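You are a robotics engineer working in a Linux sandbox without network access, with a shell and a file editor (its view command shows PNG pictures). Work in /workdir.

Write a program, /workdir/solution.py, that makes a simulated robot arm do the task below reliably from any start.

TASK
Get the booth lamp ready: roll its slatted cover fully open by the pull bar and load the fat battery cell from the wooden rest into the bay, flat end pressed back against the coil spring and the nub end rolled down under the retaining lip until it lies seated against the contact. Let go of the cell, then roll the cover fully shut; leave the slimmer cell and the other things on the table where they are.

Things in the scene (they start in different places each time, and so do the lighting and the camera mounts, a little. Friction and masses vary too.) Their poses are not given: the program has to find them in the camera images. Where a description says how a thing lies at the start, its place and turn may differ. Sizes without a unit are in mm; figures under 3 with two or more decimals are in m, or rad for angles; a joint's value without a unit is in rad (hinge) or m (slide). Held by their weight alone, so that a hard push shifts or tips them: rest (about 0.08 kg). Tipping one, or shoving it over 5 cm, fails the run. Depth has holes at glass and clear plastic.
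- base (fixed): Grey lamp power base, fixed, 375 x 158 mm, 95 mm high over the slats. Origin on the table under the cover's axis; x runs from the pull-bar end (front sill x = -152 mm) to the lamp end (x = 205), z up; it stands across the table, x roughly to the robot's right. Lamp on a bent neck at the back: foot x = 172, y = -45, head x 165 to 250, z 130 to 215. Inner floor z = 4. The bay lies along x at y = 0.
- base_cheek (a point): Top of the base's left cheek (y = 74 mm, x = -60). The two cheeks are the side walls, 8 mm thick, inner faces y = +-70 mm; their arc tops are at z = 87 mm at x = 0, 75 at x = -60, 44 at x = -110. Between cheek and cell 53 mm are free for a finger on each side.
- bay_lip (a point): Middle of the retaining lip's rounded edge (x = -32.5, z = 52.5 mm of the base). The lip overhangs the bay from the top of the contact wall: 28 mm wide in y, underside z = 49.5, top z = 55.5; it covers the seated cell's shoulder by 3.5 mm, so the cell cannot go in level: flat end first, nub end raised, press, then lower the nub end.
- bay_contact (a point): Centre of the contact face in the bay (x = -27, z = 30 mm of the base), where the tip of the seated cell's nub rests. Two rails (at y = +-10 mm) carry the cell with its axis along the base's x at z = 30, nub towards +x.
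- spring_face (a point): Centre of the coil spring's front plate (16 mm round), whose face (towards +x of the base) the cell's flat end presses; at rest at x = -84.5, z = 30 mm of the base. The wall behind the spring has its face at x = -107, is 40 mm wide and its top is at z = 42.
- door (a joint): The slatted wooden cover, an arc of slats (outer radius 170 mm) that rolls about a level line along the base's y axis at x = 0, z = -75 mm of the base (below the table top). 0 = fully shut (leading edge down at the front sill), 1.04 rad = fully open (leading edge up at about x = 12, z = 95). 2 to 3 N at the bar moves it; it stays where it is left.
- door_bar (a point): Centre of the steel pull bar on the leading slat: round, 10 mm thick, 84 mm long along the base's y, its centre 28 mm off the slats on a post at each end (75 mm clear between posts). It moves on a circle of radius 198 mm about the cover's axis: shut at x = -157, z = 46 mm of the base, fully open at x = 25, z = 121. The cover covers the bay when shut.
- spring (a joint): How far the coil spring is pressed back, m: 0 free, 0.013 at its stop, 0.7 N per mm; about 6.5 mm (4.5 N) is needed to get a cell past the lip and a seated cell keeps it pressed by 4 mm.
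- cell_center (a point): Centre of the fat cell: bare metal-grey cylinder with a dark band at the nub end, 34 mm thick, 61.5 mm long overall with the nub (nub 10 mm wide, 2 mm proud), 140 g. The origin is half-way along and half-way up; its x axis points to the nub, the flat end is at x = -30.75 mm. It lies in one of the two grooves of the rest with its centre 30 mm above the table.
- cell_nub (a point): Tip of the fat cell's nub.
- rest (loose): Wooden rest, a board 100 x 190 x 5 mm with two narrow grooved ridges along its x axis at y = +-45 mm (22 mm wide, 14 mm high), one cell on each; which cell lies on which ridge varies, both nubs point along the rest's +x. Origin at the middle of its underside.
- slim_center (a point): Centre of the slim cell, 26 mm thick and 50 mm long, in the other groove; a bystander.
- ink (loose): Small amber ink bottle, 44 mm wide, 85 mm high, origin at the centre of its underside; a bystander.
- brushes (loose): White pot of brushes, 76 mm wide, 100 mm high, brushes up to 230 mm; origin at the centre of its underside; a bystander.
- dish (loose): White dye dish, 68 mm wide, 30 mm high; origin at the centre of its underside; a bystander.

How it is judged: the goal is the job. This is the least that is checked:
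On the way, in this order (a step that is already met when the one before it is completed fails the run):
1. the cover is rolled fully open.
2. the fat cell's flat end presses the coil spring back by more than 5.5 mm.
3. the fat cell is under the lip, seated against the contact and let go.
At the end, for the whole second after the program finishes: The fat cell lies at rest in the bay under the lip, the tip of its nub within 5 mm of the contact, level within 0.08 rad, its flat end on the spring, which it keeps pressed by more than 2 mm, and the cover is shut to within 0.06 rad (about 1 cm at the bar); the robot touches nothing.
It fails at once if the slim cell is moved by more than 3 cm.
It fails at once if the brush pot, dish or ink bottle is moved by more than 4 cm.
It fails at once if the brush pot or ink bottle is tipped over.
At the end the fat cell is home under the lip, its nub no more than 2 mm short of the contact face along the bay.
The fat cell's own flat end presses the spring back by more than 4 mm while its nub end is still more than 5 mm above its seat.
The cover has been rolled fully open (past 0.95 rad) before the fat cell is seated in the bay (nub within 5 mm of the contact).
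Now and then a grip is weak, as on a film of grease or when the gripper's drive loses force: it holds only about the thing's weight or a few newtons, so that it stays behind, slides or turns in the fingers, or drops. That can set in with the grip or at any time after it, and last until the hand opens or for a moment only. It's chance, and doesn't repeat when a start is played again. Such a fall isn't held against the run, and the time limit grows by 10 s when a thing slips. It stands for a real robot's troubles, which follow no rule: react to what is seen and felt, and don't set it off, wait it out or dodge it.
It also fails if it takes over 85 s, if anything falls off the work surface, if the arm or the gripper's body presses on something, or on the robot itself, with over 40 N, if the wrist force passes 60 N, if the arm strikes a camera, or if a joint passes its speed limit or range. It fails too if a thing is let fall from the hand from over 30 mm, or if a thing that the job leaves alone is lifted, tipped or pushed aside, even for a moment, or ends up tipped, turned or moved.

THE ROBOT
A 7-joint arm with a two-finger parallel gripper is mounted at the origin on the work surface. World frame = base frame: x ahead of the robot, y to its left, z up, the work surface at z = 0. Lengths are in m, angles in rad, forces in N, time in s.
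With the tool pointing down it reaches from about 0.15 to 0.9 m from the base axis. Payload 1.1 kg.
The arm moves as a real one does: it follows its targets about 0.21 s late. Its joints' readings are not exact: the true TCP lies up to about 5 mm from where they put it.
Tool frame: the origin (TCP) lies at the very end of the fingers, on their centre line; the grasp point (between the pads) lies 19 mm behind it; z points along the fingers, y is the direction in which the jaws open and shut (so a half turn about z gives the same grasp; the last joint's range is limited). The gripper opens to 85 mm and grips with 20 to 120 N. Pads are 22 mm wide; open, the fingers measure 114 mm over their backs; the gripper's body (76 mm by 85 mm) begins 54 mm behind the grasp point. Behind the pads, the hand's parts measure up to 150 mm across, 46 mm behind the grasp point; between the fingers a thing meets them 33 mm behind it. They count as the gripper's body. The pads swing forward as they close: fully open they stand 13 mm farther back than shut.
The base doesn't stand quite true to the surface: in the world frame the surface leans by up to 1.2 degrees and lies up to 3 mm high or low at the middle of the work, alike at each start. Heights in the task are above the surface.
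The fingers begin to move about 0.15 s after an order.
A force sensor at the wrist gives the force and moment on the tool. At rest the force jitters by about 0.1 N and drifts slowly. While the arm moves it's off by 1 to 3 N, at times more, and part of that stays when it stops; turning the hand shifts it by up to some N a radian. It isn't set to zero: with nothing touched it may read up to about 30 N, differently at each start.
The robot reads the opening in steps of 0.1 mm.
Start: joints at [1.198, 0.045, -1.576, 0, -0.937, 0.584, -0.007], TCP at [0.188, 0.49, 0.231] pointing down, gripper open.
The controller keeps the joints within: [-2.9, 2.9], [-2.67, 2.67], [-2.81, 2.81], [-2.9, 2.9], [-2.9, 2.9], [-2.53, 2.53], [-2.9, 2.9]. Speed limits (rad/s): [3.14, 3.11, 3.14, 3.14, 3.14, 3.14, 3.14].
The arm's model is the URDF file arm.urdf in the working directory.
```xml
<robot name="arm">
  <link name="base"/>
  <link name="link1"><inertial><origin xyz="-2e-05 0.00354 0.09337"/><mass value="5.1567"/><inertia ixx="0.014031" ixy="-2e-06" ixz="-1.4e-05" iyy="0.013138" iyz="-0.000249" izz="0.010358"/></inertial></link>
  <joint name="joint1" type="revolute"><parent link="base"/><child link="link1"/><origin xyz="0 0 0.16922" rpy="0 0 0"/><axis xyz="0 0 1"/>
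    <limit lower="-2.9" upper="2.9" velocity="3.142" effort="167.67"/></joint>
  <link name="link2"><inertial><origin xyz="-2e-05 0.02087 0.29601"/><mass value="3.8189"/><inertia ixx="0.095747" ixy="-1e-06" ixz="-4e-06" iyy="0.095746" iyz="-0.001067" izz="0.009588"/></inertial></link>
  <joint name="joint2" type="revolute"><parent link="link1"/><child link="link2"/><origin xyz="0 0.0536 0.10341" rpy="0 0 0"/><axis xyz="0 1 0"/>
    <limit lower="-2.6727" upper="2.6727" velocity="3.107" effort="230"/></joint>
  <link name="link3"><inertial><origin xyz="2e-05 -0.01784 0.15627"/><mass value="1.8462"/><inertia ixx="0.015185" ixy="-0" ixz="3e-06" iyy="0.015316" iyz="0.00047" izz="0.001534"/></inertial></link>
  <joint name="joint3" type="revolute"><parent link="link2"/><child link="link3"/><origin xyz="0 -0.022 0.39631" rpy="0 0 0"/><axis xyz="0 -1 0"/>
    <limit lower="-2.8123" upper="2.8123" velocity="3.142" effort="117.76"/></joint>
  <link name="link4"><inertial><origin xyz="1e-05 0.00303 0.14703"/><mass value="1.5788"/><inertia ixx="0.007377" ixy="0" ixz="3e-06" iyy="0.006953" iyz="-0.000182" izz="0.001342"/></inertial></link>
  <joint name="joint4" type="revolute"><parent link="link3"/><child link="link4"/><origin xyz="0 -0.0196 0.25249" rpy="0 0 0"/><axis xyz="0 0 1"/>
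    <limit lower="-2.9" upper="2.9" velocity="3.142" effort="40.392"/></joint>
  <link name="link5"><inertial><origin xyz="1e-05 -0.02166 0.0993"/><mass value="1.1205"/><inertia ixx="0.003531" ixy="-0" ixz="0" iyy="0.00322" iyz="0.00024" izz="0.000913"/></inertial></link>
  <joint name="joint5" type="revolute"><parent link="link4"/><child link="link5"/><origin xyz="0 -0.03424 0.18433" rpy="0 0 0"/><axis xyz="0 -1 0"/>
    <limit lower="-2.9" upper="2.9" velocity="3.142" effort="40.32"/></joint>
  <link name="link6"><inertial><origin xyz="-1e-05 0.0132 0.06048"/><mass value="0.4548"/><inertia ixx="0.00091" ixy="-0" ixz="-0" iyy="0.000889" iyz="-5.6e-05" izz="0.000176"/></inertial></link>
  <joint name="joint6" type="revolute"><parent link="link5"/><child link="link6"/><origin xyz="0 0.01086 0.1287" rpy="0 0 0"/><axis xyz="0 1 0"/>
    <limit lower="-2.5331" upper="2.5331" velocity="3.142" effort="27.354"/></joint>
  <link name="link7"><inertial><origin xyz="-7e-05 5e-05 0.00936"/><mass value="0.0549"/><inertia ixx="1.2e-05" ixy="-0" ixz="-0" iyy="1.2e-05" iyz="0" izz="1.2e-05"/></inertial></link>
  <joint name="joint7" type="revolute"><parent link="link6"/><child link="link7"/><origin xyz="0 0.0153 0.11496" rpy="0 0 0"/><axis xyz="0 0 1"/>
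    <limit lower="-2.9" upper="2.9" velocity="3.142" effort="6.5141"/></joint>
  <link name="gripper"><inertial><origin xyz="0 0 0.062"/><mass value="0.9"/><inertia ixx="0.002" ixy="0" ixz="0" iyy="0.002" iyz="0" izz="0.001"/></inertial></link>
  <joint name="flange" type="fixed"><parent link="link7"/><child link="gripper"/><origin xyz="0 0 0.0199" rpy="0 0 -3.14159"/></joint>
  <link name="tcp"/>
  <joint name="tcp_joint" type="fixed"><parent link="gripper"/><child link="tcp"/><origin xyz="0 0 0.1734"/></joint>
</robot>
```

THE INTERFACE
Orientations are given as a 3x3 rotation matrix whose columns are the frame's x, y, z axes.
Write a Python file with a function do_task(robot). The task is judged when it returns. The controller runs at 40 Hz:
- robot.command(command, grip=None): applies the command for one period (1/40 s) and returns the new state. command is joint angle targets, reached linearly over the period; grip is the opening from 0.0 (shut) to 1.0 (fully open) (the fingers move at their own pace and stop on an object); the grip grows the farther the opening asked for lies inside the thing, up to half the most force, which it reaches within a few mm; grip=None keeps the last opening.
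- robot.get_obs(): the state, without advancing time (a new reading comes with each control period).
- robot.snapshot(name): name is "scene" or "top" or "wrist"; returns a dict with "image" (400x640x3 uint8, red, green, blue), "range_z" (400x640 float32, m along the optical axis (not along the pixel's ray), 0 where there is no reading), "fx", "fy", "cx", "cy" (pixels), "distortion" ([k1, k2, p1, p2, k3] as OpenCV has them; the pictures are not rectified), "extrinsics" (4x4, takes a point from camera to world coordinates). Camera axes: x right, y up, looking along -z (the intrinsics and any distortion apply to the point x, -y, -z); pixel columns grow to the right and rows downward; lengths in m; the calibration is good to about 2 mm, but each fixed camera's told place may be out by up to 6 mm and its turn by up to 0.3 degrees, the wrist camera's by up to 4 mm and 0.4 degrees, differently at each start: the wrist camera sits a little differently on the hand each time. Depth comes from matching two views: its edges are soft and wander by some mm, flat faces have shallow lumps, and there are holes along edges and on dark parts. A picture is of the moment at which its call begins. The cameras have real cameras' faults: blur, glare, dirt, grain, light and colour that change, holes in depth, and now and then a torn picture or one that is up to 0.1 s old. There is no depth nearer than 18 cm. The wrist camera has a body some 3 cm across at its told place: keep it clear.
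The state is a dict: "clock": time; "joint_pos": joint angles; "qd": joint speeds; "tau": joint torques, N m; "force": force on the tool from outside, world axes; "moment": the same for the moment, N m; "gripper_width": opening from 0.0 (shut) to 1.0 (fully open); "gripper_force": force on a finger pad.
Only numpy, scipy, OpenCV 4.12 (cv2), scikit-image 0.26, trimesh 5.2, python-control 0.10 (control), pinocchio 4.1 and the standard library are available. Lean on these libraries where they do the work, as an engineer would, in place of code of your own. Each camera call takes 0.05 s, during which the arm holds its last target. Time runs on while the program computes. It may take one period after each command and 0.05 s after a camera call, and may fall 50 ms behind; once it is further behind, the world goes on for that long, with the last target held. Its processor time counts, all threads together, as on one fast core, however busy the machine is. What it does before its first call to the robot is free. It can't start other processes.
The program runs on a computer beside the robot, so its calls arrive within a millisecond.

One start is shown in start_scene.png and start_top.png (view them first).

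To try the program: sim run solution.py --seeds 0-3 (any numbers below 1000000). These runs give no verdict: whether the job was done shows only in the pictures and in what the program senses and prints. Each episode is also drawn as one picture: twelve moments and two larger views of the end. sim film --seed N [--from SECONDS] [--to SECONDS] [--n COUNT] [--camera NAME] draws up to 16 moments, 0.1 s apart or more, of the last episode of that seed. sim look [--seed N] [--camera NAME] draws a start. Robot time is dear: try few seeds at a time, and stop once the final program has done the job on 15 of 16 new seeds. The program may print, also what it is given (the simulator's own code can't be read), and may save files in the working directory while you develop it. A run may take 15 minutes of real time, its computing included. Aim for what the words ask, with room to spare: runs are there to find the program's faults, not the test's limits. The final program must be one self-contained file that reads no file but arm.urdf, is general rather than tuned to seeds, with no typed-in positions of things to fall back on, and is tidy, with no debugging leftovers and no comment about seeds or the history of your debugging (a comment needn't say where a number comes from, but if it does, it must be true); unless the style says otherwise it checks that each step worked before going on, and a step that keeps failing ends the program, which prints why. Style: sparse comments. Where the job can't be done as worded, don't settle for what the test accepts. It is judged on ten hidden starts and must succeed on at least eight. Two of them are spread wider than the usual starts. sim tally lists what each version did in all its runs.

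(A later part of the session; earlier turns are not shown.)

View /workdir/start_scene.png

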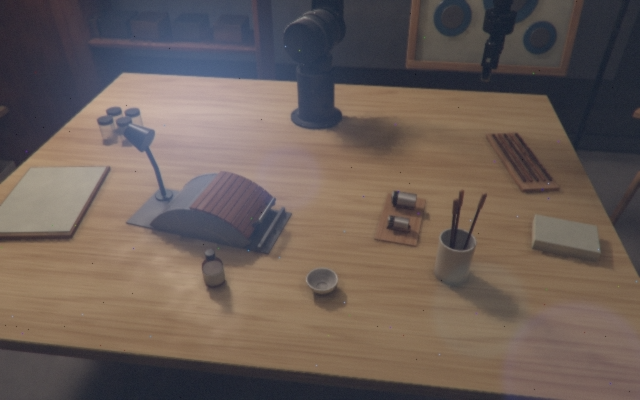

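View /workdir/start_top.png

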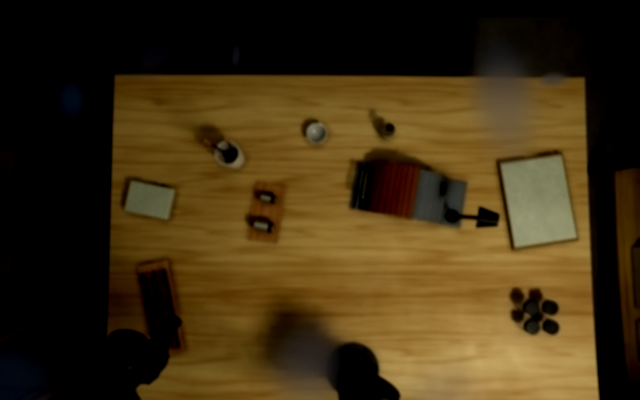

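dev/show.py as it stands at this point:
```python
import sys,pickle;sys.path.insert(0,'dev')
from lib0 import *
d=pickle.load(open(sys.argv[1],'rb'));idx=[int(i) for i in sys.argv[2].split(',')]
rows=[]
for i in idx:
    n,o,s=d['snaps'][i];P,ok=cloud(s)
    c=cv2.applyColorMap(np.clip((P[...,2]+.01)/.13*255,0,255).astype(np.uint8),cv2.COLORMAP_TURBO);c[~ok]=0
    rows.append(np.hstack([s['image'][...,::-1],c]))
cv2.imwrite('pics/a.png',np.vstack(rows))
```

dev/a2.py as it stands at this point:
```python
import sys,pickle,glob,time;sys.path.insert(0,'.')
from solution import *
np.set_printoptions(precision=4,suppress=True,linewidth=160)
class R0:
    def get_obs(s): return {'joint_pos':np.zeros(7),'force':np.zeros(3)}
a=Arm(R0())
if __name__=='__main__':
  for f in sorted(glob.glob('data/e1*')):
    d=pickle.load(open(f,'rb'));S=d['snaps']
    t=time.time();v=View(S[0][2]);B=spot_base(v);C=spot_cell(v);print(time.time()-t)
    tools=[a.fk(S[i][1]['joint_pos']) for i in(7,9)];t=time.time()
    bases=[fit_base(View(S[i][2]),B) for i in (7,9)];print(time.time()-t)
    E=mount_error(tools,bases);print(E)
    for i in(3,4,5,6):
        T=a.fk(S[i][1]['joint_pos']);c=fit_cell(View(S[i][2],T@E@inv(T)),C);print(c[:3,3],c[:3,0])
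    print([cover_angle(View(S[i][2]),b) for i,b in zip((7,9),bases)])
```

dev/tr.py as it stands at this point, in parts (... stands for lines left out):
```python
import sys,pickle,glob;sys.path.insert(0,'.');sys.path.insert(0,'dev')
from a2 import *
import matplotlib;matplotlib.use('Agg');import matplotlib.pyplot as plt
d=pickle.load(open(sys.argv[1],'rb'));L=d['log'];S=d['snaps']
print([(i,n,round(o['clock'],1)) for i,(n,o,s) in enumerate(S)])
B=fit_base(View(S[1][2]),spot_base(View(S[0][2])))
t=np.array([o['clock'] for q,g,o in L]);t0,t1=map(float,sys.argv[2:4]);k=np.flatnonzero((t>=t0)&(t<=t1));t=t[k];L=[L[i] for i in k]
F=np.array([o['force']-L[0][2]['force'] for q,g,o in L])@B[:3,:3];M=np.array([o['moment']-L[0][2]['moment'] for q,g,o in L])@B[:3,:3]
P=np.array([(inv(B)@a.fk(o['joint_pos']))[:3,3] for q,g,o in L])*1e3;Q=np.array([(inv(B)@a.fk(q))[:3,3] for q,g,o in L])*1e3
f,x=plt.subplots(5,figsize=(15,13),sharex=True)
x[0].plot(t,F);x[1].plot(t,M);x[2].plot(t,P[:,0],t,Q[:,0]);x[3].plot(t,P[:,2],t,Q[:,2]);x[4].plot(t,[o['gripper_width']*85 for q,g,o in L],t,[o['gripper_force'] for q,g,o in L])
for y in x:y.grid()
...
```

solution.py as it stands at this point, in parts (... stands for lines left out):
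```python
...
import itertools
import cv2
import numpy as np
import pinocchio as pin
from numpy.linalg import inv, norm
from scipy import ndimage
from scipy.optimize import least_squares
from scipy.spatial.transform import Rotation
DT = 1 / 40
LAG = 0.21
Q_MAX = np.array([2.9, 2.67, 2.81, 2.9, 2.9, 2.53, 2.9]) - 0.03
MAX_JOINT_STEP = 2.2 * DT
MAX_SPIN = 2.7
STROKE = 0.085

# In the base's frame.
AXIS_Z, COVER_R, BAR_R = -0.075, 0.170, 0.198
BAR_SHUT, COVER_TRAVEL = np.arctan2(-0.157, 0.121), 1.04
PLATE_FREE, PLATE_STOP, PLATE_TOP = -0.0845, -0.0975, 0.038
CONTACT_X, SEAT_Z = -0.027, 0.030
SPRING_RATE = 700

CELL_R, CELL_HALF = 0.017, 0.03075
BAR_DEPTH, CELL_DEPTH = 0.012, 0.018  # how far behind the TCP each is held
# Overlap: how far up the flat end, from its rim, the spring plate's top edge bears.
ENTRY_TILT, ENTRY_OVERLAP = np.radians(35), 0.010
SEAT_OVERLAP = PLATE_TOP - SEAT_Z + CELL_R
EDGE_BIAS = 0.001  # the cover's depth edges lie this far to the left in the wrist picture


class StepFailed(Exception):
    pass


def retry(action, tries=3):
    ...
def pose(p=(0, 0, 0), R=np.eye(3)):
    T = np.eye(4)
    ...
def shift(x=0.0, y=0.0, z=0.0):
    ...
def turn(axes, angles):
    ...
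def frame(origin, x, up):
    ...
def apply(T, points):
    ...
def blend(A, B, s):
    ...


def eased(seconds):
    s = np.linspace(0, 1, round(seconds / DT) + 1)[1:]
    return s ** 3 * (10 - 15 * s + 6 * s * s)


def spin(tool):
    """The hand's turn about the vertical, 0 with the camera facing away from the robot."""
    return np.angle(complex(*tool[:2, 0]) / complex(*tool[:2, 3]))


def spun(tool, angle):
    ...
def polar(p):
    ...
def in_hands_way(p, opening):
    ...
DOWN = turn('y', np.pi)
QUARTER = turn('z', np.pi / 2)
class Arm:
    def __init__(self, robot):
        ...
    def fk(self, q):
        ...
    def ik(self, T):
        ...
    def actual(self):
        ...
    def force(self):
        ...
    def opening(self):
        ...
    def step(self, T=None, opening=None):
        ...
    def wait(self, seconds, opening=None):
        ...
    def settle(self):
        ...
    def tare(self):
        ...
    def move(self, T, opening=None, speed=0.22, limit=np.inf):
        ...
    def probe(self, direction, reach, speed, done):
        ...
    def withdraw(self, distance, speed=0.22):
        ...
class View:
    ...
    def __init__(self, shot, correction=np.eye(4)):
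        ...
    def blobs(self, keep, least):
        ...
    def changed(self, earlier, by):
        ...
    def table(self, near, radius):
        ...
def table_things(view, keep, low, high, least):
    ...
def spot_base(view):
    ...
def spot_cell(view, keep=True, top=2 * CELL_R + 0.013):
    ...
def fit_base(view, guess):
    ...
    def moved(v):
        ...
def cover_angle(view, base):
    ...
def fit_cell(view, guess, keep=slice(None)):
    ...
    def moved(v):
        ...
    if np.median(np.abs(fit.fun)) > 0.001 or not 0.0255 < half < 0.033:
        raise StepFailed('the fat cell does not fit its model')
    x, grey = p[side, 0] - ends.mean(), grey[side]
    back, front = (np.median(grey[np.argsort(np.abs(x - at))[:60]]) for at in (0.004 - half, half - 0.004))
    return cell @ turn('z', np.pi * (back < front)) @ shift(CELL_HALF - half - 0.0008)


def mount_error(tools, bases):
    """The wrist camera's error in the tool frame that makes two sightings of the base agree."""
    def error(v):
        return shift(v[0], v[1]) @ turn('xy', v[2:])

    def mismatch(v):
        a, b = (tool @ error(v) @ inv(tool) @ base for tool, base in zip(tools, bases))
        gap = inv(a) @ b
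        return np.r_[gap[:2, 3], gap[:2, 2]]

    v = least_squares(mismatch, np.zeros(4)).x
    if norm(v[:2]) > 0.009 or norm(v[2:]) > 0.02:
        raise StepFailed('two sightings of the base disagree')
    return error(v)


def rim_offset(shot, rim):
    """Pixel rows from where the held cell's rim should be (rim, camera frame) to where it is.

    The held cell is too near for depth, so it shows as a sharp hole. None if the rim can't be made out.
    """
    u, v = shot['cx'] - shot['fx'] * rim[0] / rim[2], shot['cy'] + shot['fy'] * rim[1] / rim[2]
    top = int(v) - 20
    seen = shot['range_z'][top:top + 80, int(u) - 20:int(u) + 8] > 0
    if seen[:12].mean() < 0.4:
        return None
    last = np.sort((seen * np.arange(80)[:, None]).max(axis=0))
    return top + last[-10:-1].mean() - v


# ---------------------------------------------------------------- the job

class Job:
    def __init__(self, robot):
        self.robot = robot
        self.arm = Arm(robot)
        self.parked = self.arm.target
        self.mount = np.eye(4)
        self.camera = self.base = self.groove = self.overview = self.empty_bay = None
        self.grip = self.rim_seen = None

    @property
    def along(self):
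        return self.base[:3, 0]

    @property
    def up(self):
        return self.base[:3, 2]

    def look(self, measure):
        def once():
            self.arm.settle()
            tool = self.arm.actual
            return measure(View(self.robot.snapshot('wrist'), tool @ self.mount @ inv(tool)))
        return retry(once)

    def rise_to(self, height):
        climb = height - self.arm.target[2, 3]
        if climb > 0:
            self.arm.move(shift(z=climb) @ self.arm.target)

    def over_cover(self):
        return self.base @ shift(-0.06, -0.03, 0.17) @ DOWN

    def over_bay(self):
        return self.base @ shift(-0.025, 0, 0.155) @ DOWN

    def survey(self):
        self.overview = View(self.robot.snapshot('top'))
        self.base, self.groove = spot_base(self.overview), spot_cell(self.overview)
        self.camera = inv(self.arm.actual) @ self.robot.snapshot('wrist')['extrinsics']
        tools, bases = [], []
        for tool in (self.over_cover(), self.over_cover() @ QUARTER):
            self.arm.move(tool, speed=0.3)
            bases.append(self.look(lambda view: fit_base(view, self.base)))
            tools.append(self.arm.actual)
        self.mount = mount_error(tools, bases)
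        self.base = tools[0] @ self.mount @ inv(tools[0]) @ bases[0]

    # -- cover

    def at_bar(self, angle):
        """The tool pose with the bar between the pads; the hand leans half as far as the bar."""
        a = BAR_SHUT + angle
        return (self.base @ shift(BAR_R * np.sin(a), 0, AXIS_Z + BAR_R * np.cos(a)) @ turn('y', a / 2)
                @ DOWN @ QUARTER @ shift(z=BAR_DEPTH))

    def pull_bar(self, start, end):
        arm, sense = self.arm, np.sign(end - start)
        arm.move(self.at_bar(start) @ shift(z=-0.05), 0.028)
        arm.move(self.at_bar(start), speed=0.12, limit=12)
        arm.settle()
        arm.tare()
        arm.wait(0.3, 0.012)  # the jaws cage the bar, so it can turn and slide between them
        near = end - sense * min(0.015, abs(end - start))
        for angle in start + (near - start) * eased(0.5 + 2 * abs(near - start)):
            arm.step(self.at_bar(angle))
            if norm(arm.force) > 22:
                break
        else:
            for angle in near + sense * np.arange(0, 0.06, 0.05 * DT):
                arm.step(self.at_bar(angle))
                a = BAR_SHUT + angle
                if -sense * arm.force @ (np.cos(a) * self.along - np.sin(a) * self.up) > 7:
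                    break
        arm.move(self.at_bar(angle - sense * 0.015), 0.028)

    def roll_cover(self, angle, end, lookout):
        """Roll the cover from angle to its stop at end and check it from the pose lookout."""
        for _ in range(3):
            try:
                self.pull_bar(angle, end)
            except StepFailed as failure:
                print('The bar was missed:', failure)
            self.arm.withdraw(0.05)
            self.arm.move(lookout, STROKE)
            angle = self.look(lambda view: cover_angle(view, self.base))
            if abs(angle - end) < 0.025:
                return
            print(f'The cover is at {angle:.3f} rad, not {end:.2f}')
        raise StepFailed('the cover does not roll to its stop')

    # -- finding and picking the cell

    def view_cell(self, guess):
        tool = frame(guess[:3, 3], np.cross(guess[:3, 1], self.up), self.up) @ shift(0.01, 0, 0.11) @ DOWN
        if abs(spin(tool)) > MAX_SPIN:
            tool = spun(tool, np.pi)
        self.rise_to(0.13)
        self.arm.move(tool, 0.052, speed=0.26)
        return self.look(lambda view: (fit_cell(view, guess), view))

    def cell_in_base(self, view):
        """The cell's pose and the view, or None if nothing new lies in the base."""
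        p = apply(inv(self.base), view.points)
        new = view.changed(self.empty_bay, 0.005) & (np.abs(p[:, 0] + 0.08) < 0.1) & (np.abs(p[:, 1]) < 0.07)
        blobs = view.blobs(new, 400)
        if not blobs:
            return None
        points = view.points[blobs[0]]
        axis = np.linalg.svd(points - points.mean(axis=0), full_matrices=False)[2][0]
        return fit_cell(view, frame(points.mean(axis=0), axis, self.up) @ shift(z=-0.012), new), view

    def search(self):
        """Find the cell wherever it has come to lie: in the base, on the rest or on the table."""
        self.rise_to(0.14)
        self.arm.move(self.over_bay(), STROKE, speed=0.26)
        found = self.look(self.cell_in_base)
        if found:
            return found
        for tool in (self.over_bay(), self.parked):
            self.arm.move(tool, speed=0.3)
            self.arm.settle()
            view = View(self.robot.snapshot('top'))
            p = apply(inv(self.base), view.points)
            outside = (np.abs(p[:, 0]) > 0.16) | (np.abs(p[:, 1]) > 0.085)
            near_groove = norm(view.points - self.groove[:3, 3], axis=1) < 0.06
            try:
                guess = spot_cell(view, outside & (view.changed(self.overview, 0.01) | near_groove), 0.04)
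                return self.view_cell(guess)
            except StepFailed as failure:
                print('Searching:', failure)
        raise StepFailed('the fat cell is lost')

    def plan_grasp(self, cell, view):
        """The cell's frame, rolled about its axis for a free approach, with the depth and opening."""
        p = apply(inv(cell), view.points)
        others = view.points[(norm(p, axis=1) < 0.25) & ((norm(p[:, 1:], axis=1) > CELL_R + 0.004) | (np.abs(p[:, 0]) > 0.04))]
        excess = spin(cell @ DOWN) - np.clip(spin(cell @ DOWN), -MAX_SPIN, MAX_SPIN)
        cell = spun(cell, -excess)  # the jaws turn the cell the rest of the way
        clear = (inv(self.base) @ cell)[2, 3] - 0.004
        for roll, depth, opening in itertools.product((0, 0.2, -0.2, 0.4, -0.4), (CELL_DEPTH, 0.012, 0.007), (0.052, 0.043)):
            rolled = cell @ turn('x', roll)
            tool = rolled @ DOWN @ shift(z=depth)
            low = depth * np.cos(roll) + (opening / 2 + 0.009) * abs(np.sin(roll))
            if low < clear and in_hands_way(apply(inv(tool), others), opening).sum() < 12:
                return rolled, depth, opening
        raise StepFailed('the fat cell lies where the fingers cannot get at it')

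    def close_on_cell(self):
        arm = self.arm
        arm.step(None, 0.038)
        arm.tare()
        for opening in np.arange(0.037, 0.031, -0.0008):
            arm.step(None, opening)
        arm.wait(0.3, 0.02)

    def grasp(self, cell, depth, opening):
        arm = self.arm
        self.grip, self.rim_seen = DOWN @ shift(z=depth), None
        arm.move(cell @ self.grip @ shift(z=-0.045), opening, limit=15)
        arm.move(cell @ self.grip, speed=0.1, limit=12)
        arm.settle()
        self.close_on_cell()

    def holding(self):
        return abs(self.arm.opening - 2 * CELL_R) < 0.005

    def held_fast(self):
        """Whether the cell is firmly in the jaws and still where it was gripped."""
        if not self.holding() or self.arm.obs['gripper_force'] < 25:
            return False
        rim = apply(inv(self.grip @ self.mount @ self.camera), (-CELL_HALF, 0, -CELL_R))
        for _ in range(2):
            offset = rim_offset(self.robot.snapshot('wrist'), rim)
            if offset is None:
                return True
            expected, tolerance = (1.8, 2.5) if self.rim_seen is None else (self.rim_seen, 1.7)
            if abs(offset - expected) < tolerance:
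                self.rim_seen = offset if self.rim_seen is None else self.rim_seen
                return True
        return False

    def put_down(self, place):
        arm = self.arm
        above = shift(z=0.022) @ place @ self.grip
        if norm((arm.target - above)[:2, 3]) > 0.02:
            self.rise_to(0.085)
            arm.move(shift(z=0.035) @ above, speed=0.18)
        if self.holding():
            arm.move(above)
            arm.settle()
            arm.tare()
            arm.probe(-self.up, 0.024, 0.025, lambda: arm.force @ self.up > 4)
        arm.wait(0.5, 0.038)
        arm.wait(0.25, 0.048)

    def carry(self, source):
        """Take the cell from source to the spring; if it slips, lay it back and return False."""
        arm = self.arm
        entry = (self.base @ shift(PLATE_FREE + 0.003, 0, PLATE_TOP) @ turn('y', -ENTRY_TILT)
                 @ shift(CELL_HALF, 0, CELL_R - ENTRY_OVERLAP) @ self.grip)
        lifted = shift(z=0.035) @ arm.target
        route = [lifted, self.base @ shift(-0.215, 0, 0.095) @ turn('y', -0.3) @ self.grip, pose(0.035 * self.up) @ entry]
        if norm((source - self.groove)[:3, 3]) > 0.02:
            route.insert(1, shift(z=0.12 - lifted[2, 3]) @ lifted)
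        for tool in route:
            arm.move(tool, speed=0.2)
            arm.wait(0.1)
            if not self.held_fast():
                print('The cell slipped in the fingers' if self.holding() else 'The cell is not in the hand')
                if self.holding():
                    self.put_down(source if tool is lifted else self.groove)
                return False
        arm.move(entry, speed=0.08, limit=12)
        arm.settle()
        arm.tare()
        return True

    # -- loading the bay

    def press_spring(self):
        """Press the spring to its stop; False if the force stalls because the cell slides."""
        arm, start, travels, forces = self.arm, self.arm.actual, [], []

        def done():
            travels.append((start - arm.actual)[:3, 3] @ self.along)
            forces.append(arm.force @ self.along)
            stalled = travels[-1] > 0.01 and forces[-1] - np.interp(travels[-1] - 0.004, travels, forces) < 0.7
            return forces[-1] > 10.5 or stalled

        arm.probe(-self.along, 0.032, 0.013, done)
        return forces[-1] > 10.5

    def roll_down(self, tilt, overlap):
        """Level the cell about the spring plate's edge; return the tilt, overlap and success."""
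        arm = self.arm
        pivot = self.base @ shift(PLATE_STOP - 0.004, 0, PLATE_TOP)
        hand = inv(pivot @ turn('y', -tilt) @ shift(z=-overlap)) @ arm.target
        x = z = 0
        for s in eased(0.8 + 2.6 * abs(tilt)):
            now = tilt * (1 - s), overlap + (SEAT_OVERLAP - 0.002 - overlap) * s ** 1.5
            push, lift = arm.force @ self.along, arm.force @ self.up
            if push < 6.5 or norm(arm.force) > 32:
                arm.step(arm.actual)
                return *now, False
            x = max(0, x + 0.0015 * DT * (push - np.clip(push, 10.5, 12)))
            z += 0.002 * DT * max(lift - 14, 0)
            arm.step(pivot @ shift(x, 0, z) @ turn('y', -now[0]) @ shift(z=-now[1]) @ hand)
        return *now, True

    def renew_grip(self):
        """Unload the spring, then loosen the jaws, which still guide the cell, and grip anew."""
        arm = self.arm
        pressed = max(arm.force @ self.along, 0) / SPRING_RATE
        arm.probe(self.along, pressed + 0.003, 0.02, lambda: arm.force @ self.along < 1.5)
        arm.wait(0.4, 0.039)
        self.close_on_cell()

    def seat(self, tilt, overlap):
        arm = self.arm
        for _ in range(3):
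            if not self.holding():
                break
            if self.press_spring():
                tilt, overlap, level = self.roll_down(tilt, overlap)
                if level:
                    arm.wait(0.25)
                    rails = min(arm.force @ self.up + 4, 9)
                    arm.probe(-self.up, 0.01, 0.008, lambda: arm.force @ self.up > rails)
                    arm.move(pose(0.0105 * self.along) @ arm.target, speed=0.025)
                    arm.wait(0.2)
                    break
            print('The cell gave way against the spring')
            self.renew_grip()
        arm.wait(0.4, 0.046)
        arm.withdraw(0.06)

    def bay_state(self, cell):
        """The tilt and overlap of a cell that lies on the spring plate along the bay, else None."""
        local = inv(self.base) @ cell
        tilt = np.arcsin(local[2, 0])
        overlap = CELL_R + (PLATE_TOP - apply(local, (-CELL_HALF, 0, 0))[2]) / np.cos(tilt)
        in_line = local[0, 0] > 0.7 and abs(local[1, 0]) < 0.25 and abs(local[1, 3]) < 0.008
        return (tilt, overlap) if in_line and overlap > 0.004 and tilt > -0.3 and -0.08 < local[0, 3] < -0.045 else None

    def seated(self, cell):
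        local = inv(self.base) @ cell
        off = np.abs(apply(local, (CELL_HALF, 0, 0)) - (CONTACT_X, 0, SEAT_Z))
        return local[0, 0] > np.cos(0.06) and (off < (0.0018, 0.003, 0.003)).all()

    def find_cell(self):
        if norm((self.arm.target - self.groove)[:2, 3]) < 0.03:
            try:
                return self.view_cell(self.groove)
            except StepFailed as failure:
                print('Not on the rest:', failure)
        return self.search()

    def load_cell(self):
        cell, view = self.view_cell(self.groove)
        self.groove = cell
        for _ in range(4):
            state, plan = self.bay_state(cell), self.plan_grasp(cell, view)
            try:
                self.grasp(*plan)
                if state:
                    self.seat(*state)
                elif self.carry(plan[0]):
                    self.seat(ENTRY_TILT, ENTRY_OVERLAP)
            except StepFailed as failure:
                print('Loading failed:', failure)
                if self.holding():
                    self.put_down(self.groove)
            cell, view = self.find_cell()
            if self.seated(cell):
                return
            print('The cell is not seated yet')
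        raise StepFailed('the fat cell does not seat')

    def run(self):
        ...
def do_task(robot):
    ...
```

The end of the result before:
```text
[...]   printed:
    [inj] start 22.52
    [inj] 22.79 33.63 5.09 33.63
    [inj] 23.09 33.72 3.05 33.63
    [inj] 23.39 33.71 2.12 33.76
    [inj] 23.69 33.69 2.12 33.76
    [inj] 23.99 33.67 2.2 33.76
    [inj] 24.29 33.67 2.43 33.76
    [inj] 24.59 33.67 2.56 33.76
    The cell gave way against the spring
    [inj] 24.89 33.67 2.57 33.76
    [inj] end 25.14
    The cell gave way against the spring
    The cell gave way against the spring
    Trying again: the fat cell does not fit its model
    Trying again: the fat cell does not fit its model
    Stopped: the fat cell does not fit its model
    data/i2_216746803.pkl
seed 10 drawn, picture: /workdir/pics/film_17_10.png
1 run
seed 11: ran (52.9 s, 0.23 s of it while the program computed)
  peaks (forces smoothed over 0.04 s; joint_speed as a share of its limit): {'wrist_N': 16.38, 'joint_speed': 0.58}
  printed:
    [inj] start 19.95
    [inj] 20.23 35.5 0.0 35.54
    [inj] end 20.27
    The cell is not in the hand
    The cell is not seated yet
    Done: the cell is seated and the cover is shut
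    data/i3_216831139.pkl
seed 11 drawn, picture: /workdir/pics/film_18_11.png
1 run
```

```bash
cd /workdir; sed -i 's/B=fit_base(View(S\[1\]\[2\])/B=fit_base(View(S[2][2])/' dev/tr.py; python dev/tr.py data/i2_216746803.pkl 22.5 37; sim film --seed 10 --from 23.5 --to 36 --n 16 --camera wrist
```

View /workdir/pics/b.png

View /workdir/pics/film_18_11.png

```text
[(0, 'top', 0.0), (1, 'wrist', 0.2), (2, 'wrist', 2.9), (3, 'wrist', 4.9), (4, 'wrist', 5.0), (5, 'wrist', 13.4), (6, 'wrist', 13.5), (7, 'wrist', 15.8), (8, 'wrist', 19.1), (9, 'wrist', 21.0), (10, 'wrist', 22.3), (11, 'wrist', 38.6), (12, 'wrist', 38.7), (13, 'wrist', 39.0)]
picture: /workdir/pics/part_0_10.png
```

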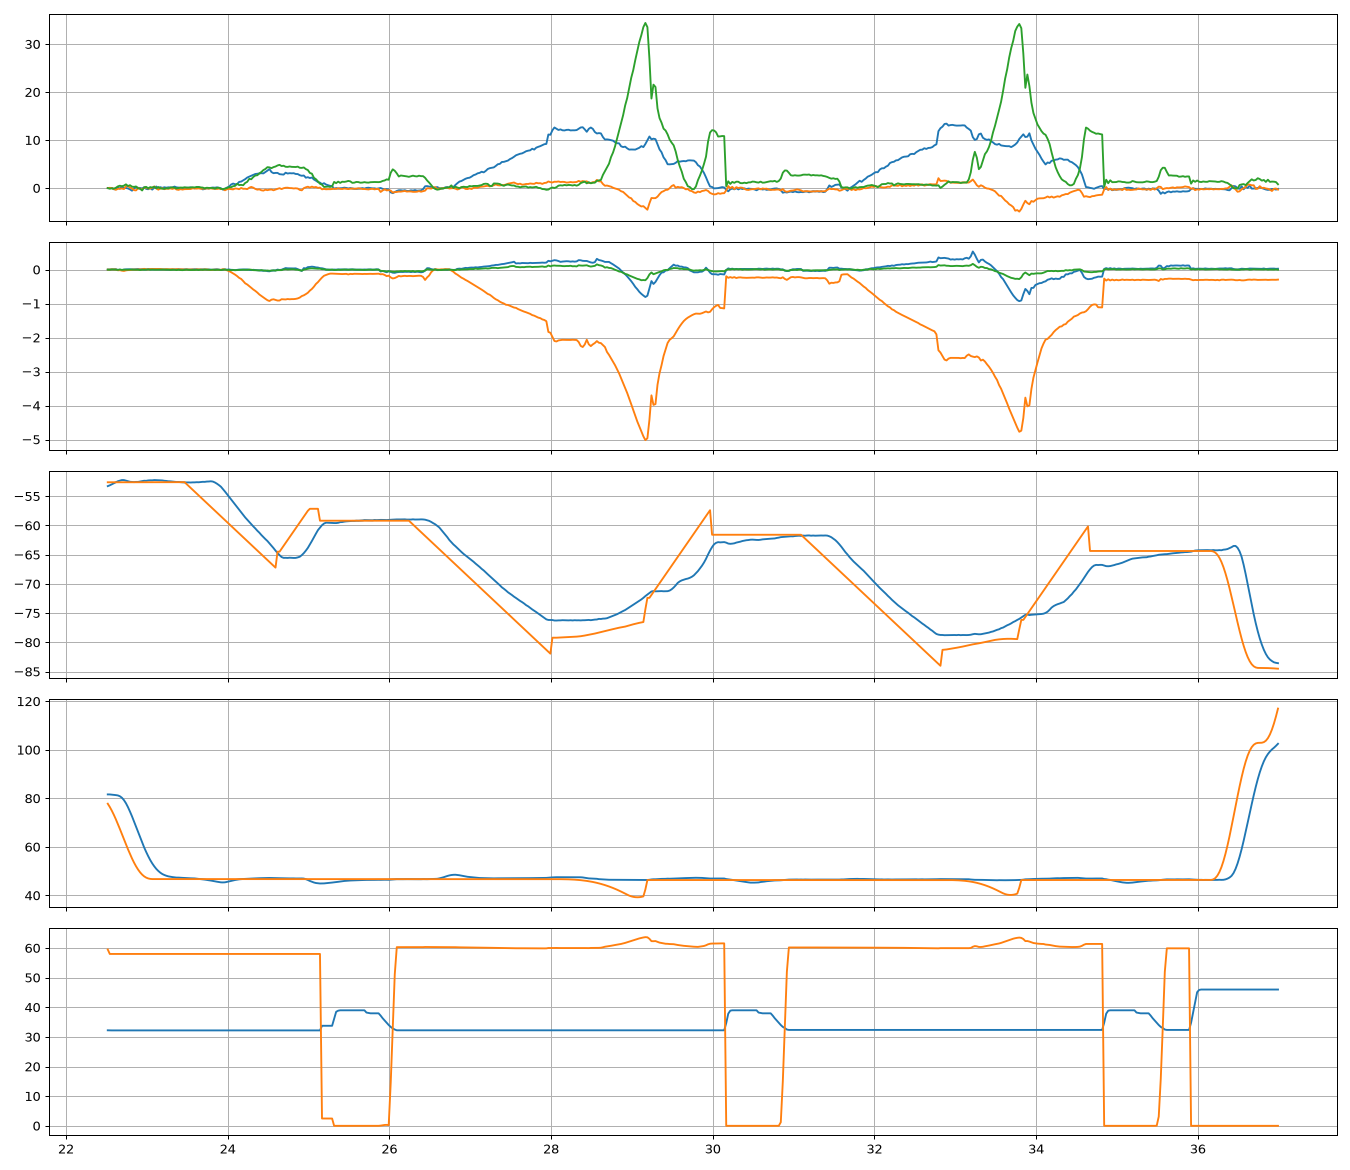

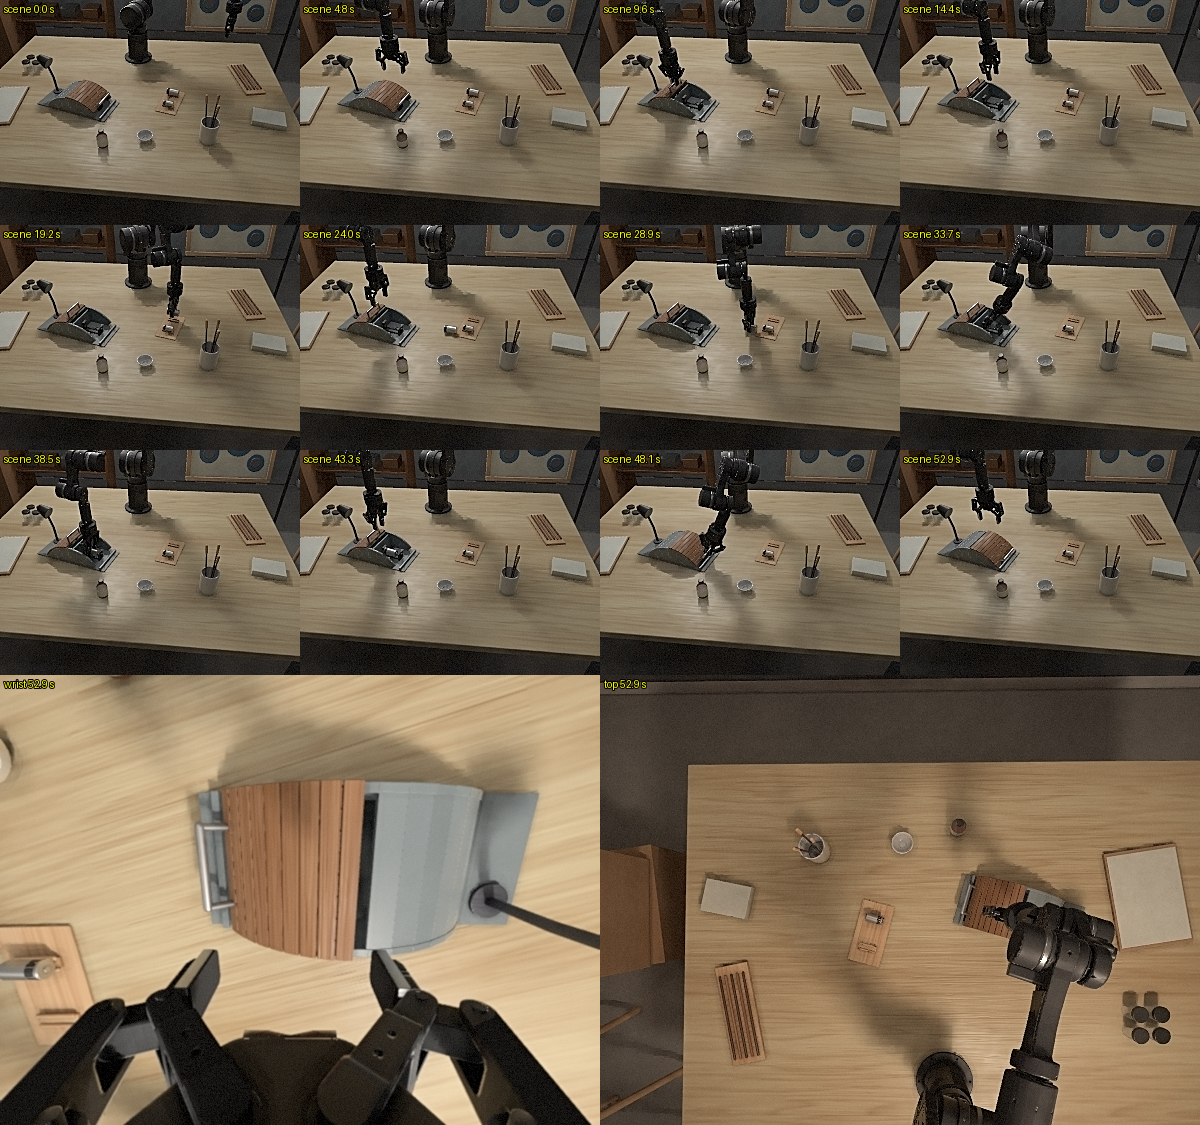

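View /workdir/pics/part_0_10.png

```bash
cd /workdir; python dev/show.py data/i2_216746803.pkl 6,11; python - <<'E'
import cv2
a=cv2.imread('/workdir/pics/a.png')
cv2.imwrite('/workdir/pics/a.png',cv2.resize(cv2.vconcat([cv2.hconcat([a[y+50:y+300,200:420],a[y+50:y+300,840:1060]]) for y in(0,400)]),None,fx=3,fy=3))
E
```

View /workdir/pics/a.png

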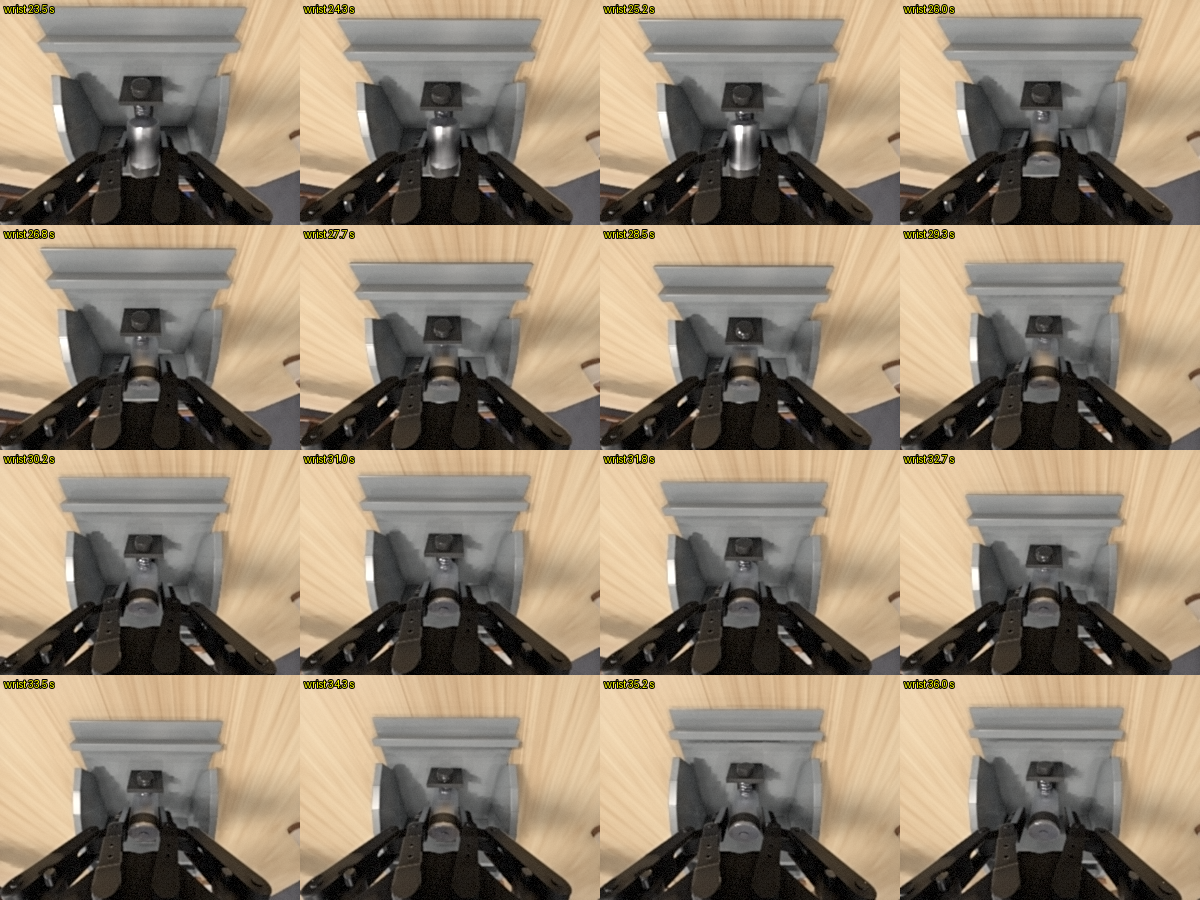

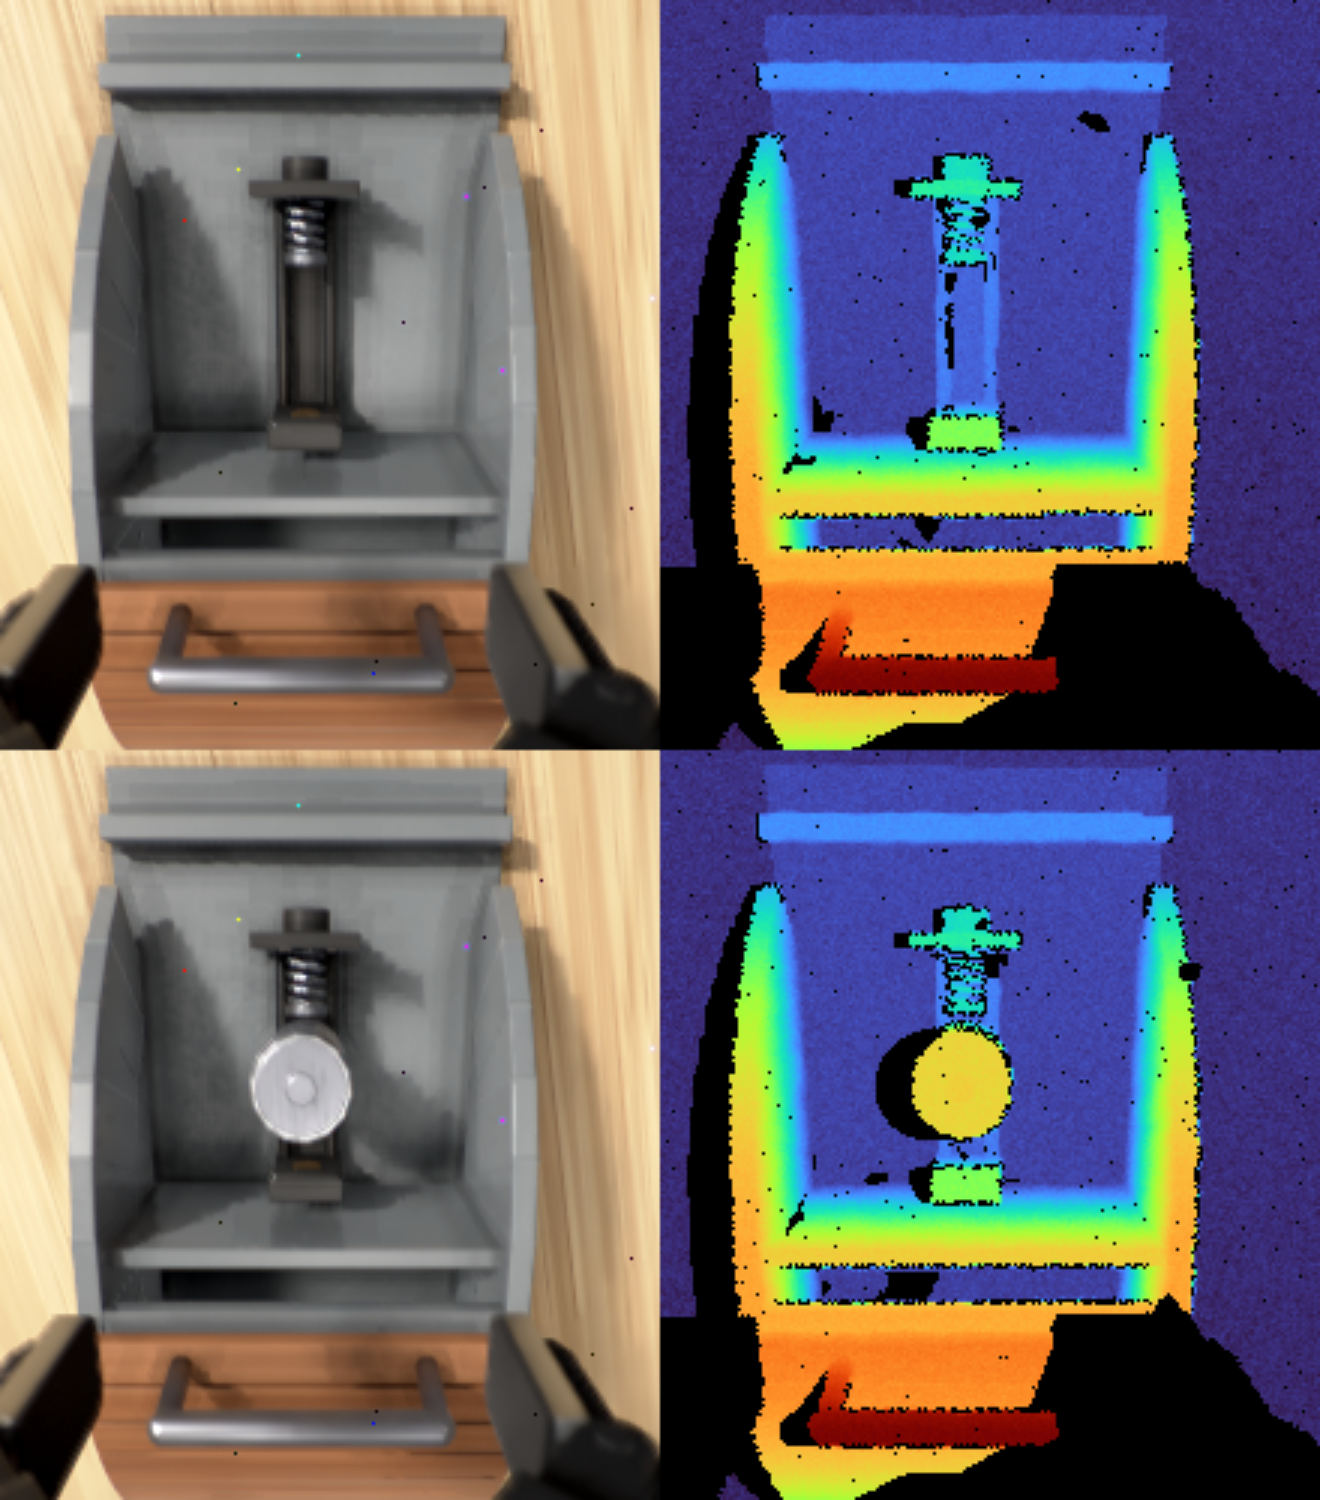

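```bash
cd /workdir; python - <<'E'
s=open('solution.py').read()
def between(a,b,new):
    global s
    i=s.index(a);j=s.index(b,i);s=s[:i]+new+s[j:]
def rep(a,b):
    global s
    assert a in s,a
    s=s.replace(a,b)
rep("SPRING_RATE = 700\n","")
rep("EDGE_BIAS =","""CAUGHT_TILT = np.radians(23)  # below this the lip catches the nub end
STEEP_TILT = np.radians(43)  # a cell steeper than this is laid on the rest before it is loaded
EDGE_BIAS =""")
rep("def mount_error(",'''def rough_cell(points):
    """Centre and upward axis of the cell's body fitted to its points, however it lies or stands."""
    points = points[::1 + len(points) // 300]
    middle, half = points.mean(axis=0), CELL_HALF - 0.001

    def distance(v):
        p, axis = points - v[:3], v[3:] / norm(v[3:])
        beyond = np.column_stack([np.abs(p @ axis) - half, norm(np.cross(p, axis), axis=1) - CELL_R])
        return norm(np.maximum(beyond, 0), axis=1) + np.minimum(beyond.max(axis=1), 0)

    heading = np.linalg.svd(points[:, :2] - middle[:2], full_matrices=False)[2][0]
    starts = [np.r_[middle - (0, 0, below), np.cos(tilt) * heading, np.sin(tilt)]
              for tilt, below in ((0, 0.012), (0.9, 0.02), (-0.9, 0.02), (np.pi / 2, half))]
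    fits = [least_squares(distance, v, loss='soft_l1', f_scale=0.001, x_scale=[1, 1, 1, 40, 40, 40], max_nfev=30)
            for v in starts]
    best = min(fits, key=lambda fit: fit.cost)
    if np.median(np.abs(best.fun)) > 0.0015:
        raise StepFailed('what lies in the base does not look like the cell')
    return best.x[:3], best.x[3:] / np.copysign(norm(best.x[3:]), best.x[5])


def mount_error(''')
rep("def spin(tool):",'''def tilt_of(cell):
    return np.arcsin(np.clip(cell[2, 0], -1, 1))


def spin(tool):''')
between("        points = view.points[blobs[0]]","    def search",'''        centre, axis = rough_cell(view.points[blobs[0]])
        if axis[2] < np.sin(STEEP_TILT):
            return fit_cell(view, frame(centre, axis, self.up), new), view
        return frame(centre, axis, -self.along), view

''')
between("    def plan_grasp","    def close_on_cell",'''    def plan_grasp(self, cell, view):
        """The cell's frame, rolled about its axis for a free approach, the grip on it and the opening."""
        p = apply(inv(cell), view.points)
        own = (norm(p[:, 1:], axis=1) < CELL_R + 0.004) & (np.abs(p[:, 0]) < 0.04)
        others = view.points[~own & (norm(p, axis=1) < 0.25)]
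        lean = max(tilt_of(cell) - STEEP_TILT, 0)
        turned = spin(cell @ turn('y', lean) @ DOWN)
        cell = spun(cell, np.clip(turned, -MAX_SPIN, MAX_SPIN) - turned)  # the jaws turn the cell the rest of the way
        room = (inv(self.base) @ cell)[2, 3] - 0.004
        depths = (0.011,) if lean else (CELL_DEPTH, 0.012, 0.007)
        for roll, depth, opening in itertools.product((0, 0.2, -0.2, 0.4, -0.4), depths, (0.052, 0.043)):
            rolled, grip = cell @ turn('x', roll), turn('y', lean) @ DOWN @ shift(z=depth)
            reach = depth * np.cos(roll) + (opening / 2 + 0.009) * abs(np.sin(roll))
            if reach < room and in_hands_way(apply(inv(rolled @ grip), others), opening).sum() < 12:
                return rolled, grip, opening
        raise StepFailed('the fat cell lies where the fingers cannot get at it')

''')
between("    def close_on_cell","    def holding",'''    def grasp(self, cell, grip, opening):
        arm = self.arm
        self.grip, self.rim_seen = grip, None
        arm.move(cell @ grip @ shift(z=-0.05), opening, limit=15)
        arm.move(cell @ grip, speed=0.1, limit=12)
        arm.settle()
        arm.step(None, 0.038)
        arm.tare()
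        for closing in np.arange(0.037, 0.031, -0.0008):
            arm.step(None, closing)
        arm.wait(0.3, 0.02)
        if not self.holding():
            arm.wait(0.4, opening)
            arm.withdraw(0.05)
            raise StepFailed('the jaws did not close on the cell')

''')
rep("return abs(self.arm.opening - 2 * CELL_R) < 0.005","return abs(self.arm.opening - 0.033) < 0.004")
between("    def put_down","    def carry",'''    def put_down(self, place):
        """Lay the held cell down at place, feeling for the touch."""
        arm = self.arm
        above = shift(z=0.025) @ place @ self.grip
        if norm((arm.target - above)[:2, 3]) > 0.02:
            self.rise_to(0.10)
            arm.wait(0.2)
            if self.holding():
                arm.move(shift(z=0.035) @ above, speed=0.18)
        if self.holding():
            arm.move(above, limit=12)
            arm.settle()
            arm.tare()
            arm.probe(-self.up, 0.027, 0.025, lambda: arm.force @ self.up > 4)
            arm.wait(0.5, 0.038)
            arm.wait(0.25, 0.048)

''')
rep('''                if self.holding():
                    self.put_down(source if tool is lifted else self.groove)
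                return False
        arm.move(entry, speed=0.08, limit=12)
        arm.settle()
        arm.tare()
        return True
''','''                self.put_down(source if tool is lifted and source[2, 3] < 0.035 else self.groove)
                return False
        arm.move(entry, speed=0.08, limit=12)
        arm.settle()
        arm.tare()
        return True
''')
between("    def carry","    # -- loading",'''    def carry(self):
        """Take the cell to the spring, nub end raised, checking the grip on the way."""
        arm = self.arm
        entry = (self.base @ shift(PLATE_FREE + 0.003, 0, PLATE_TOP) @ turn('y', -ENTRY_TILT)
                 @ shift(CELL_HALF, 0, CELL_R - ENTRY_OVERLAP) @ self.grip)
        lifted = shift(z=0.035) @ arm.target
        route = [lifted, self.base @ shift(-0.215, 0, 0.095) @ turn('y', -0.3) @ self.grip, pose(0.035 * self.up) @ entry]
        if not self.at_groove():
            route.insert(1, shift(z=0.12 - lifted[2, 3]) @ lifted)
        for tool in route:
            arm.move(tool, speed=0.2)
            arm.wait(0.1)
            if not self.held_fast():
                raise StepFailed('the cell slipped in the fingers' if self.holding() else 'the cell left the hand')
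        arm.move(entry, speed=0.08, limit=12)
        arm.settle()
        arm.tare()

''')
rep("    def put_down(self, place):\n        \"\"\"Lay the held cell down at place, feeling for the touch.\"\"\"","    def at_groove(self):\n        return norm((self.arm.target - self.groove)[:2, 3]) < 0.025\n\n    def put_back(self):\n        \"\"\"Lay the cell, if it is still held, in its groove, feeling for the touch.\"\"\"")
rep("@ place @ self.grip\n        if norm((arm.target - above)[:2, 3]) > 0.02:","@ self.groove @ self.grip\n        if self.holding() and not self.at_groove():")
between("    def press_spring","    def bay_state",'''    def press_spring(self):
        """Press the spring to its stop; the force stalls if the cell slides."""
        arm, start, travels, forces = self.arm, self.arm.actual, [], []

        def done():
            travels.append((start - arm.actual)[:3, 3] @ self.along)
            forces.append(arm.force @ self.along)
            stalled = travels[-1] > 0.01 and forces[-1] - np.interp(travels[-1] - 0.004, travels, forces) < 0.7
            return forces[-1] > 10.5 or stalled

        arm.probe(-self.along, 0.032, 0.013, done)
        if forces[-1] <= 10.5:
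            raise StepFailed('the cell gave way against the spring')

    def roll_down(self, tilt, overlap):
        """Level the cell about the spring plate's edge while keeping the spring on its stop."""
        arm = self.arm
        pivot = self.base @ shift(PLATE_STOP - 0.004, 0, PLATE_TOP)  # the arm yields, so its target lies past the stop
        hand = inv(pivot @ turn('y', -tilt) @ shift(z=-overlap)) @ arm.target
        x = z = 0
        for s in eased(0.8 + 2.6 * abs(tilt)):
            push, lift = arm.force @ self.along, arm.force @ self.up
            if push < 6.5 or norm(arm.force) > 28:
                arm.step(arm.actual)
                raise StepFailed('the cell gave way on its way down' if push < 6.5 else 'the cell jammed on its way down')
            x = max(0, x + 0.0015 * DT * (push - np.clip(push, 10.5, 12)))
            z += 0.002 * DT * max(lift - 14, 0)
            sunk = overlap + (SEAT_OVERLAP - 0.002 - overlap) * s ** 1.5
            arm.step(pivot @ shift(x, 0, z) @ turn('y', -tilt * (1 - s)) @ shift(z=-sunk) @ hand)

    def seat(self, tilt, overlap):
        arm = self.arm
        try:
            self.press_spring()
            self.roll_down(tilt, overlap)
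        except StepFailed as failure:
            if tilt_of(arm.actual @ inv(self.grip)) > CAUGHT_TILT:
                raise
            print('Letting go for a look:', failure)
        else:
            arm.wait(0.25)
            on_rails = min(arm.force @ self.up + 4, 9)
            arm.probe(-self.up, 0.01, 0.008, lambda: arm.force @ self.up > on_rails)
            arm.move(pose(0.0105 * self.along) @ arm.target, speed=0.025)
            arm.wait(0.2)
        arm.wait(0.4, 0.046)
        arm.withdraw(0.06)

''')
between("    def bay_state","    def seated",'''    def on_spring(self, cell):
        """The tilt and overlap of a cell that lies along the bay on the spring plate, else None."""
        local = inv(self.base) @ cell
        tilt, flat = tilt_of(local), apply(local, (-CELL_HALF, 0, 0))
        if not -0.3 < tilt < STEEP_TILT or local[0, 0] < 0 or abs(local[1, 0]) > 0.25 or abs(flat[1]) > 0.008:
            return None
        overlap = CELL_R + (PLATE_TOP - flat[2]) / np.cos(tilt)
        return (tilt, overlap) if overlap > 0.004 and PLATE_STOP - 0.006 < flat[0] < PLATE_FREE + 0.008 else None

''')
rep("if norm((self.arm.target - self.groove)[:2, 3]) < 0.03:","if self.at_groove():")
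between("            state, plan =","            cell, view = self.find_cell()",'''            bearing, plan = self.on_spring(cell), self.plan_grasp(cell, view)
            try:
                self.grasp(*plan)
                if bearing:
                    self.seat(*bearing)
                elif tilt_of(cell) < STEEP_TILT:
                    self.carry()
                    self.seat(ENTRY_TILT, ENTRY_OVERLAP)
            except StepFailed as failure:
                print('Loading failed:', failure)
            self.put_back()
''')
open('solution.py','w').write(s)
E
cat > dev/a6.py <<'E'
import sys,pickle,glob;sys.path.insert(0,'.');sys.path.insert(0,'dev')
from a2 import *
def job(fn):
  d=pickle.load(open(fn,'rb'));S=d['snaps']
  v=View(S[0][2]);B=spot_base(v);T=[a.fk(o['joint_pos']) for n,o,s in S]
  bases=[fit_base(View(S[i][2]),B) for i in(2,3)];E=mount_error(T[2:4],bases);B=T[2]@E@inv(T[2])@bases[0]
  V=lambda i:View(S[i][2],T[i]@E@inv(T[i]))
  j=Job(R0());j.base=B;j.empty_bay=V(6);j.mount=E;j.camera=inv(T[1])@S[1][2]['extrinsics'];return j,V,S
if __name__=='__main__':
 for fn in ['data/i2_216746803.pkl']+sorted(glob.glob('data/t_*')):
  j,V,S=job(fn);v=V(11);t=time.time();c,v=j.cell_in_base(v);print(time.time()-t,'\n',(inv(j.base)@c)[:3],j.seated(c),j.on_spring(c))
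  p=j.plan_grasp(c,v);print((inv(j.base)@p[0]@p[1])[:3],p[2])
  rim=apply(inv(DOWN@shift(z=.018)@j.mount@j.camera),(-CELL_HALF,0,-CELL_R));print([rim_offset(S[i][2],rim) for i in(8,9,10)])
E
python dev/a6.py
```

```text
0.16517210006713867 
 [[-0.0019 -0.     -1.     -0.0652]
 [-0.0261  0.9997  0.     -0.0018]
 [ 0.9997  0.0261 -0.0019  0.046 ]] False None
[[-0.7089 -0.      0.7053 -0.0574]
 [ 0.0184  0.9997  0.0185 -0.0016]
 [-0.705   0.0261 -0.7087  0.0382]] 0.052
[np.float64(1.713140319514622), np.float64(1.6020292084035077), np.float64(1.6020292084035077)]
0.13891220092773438 
 [[ 1.     -0.0031 -0.0051 -0.0585]
 [ 0.0031  1.      0.0048  0.001 ]
 [ 0.0051 -0.0048  1.      0.0305]] True (np.float64(0.0051317525653151895), np.float64(0.024663416166589493))
[[-1.     -0.0031  0.0051 -0.0584]
 [-0.0031  1.     -0.0048  0.0009]
 [-0.0051 -0.0048 -1.      0.0125]] 0.052
[np.float64(1.886384804388797), np.float64(1.886384804388797), np.float64(1.886384804388797)]
0.1705796718597412 
 [[ 0.9999  0.0106 -0.0056 -0.0586]
 [-0.0106  0.9999  0.0077  0.0003]
 [ 0.0056 -0.0076  1.      0.03  ]] True (np.float64(0.005637345426308914), np.float64(0.025195275516873568))
[[-0.9999  0.0106  0.0056 -0.0585]
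 [ 0.0106  0.9999 -0.0077  0.0001]
 [-0.0056 -0.0076 -1.      0.012 ]] 0.052
[np.float64(0.8226766264427567), np.float64(0.8226766264427567), np.float64(0.8226766264427567)]
```

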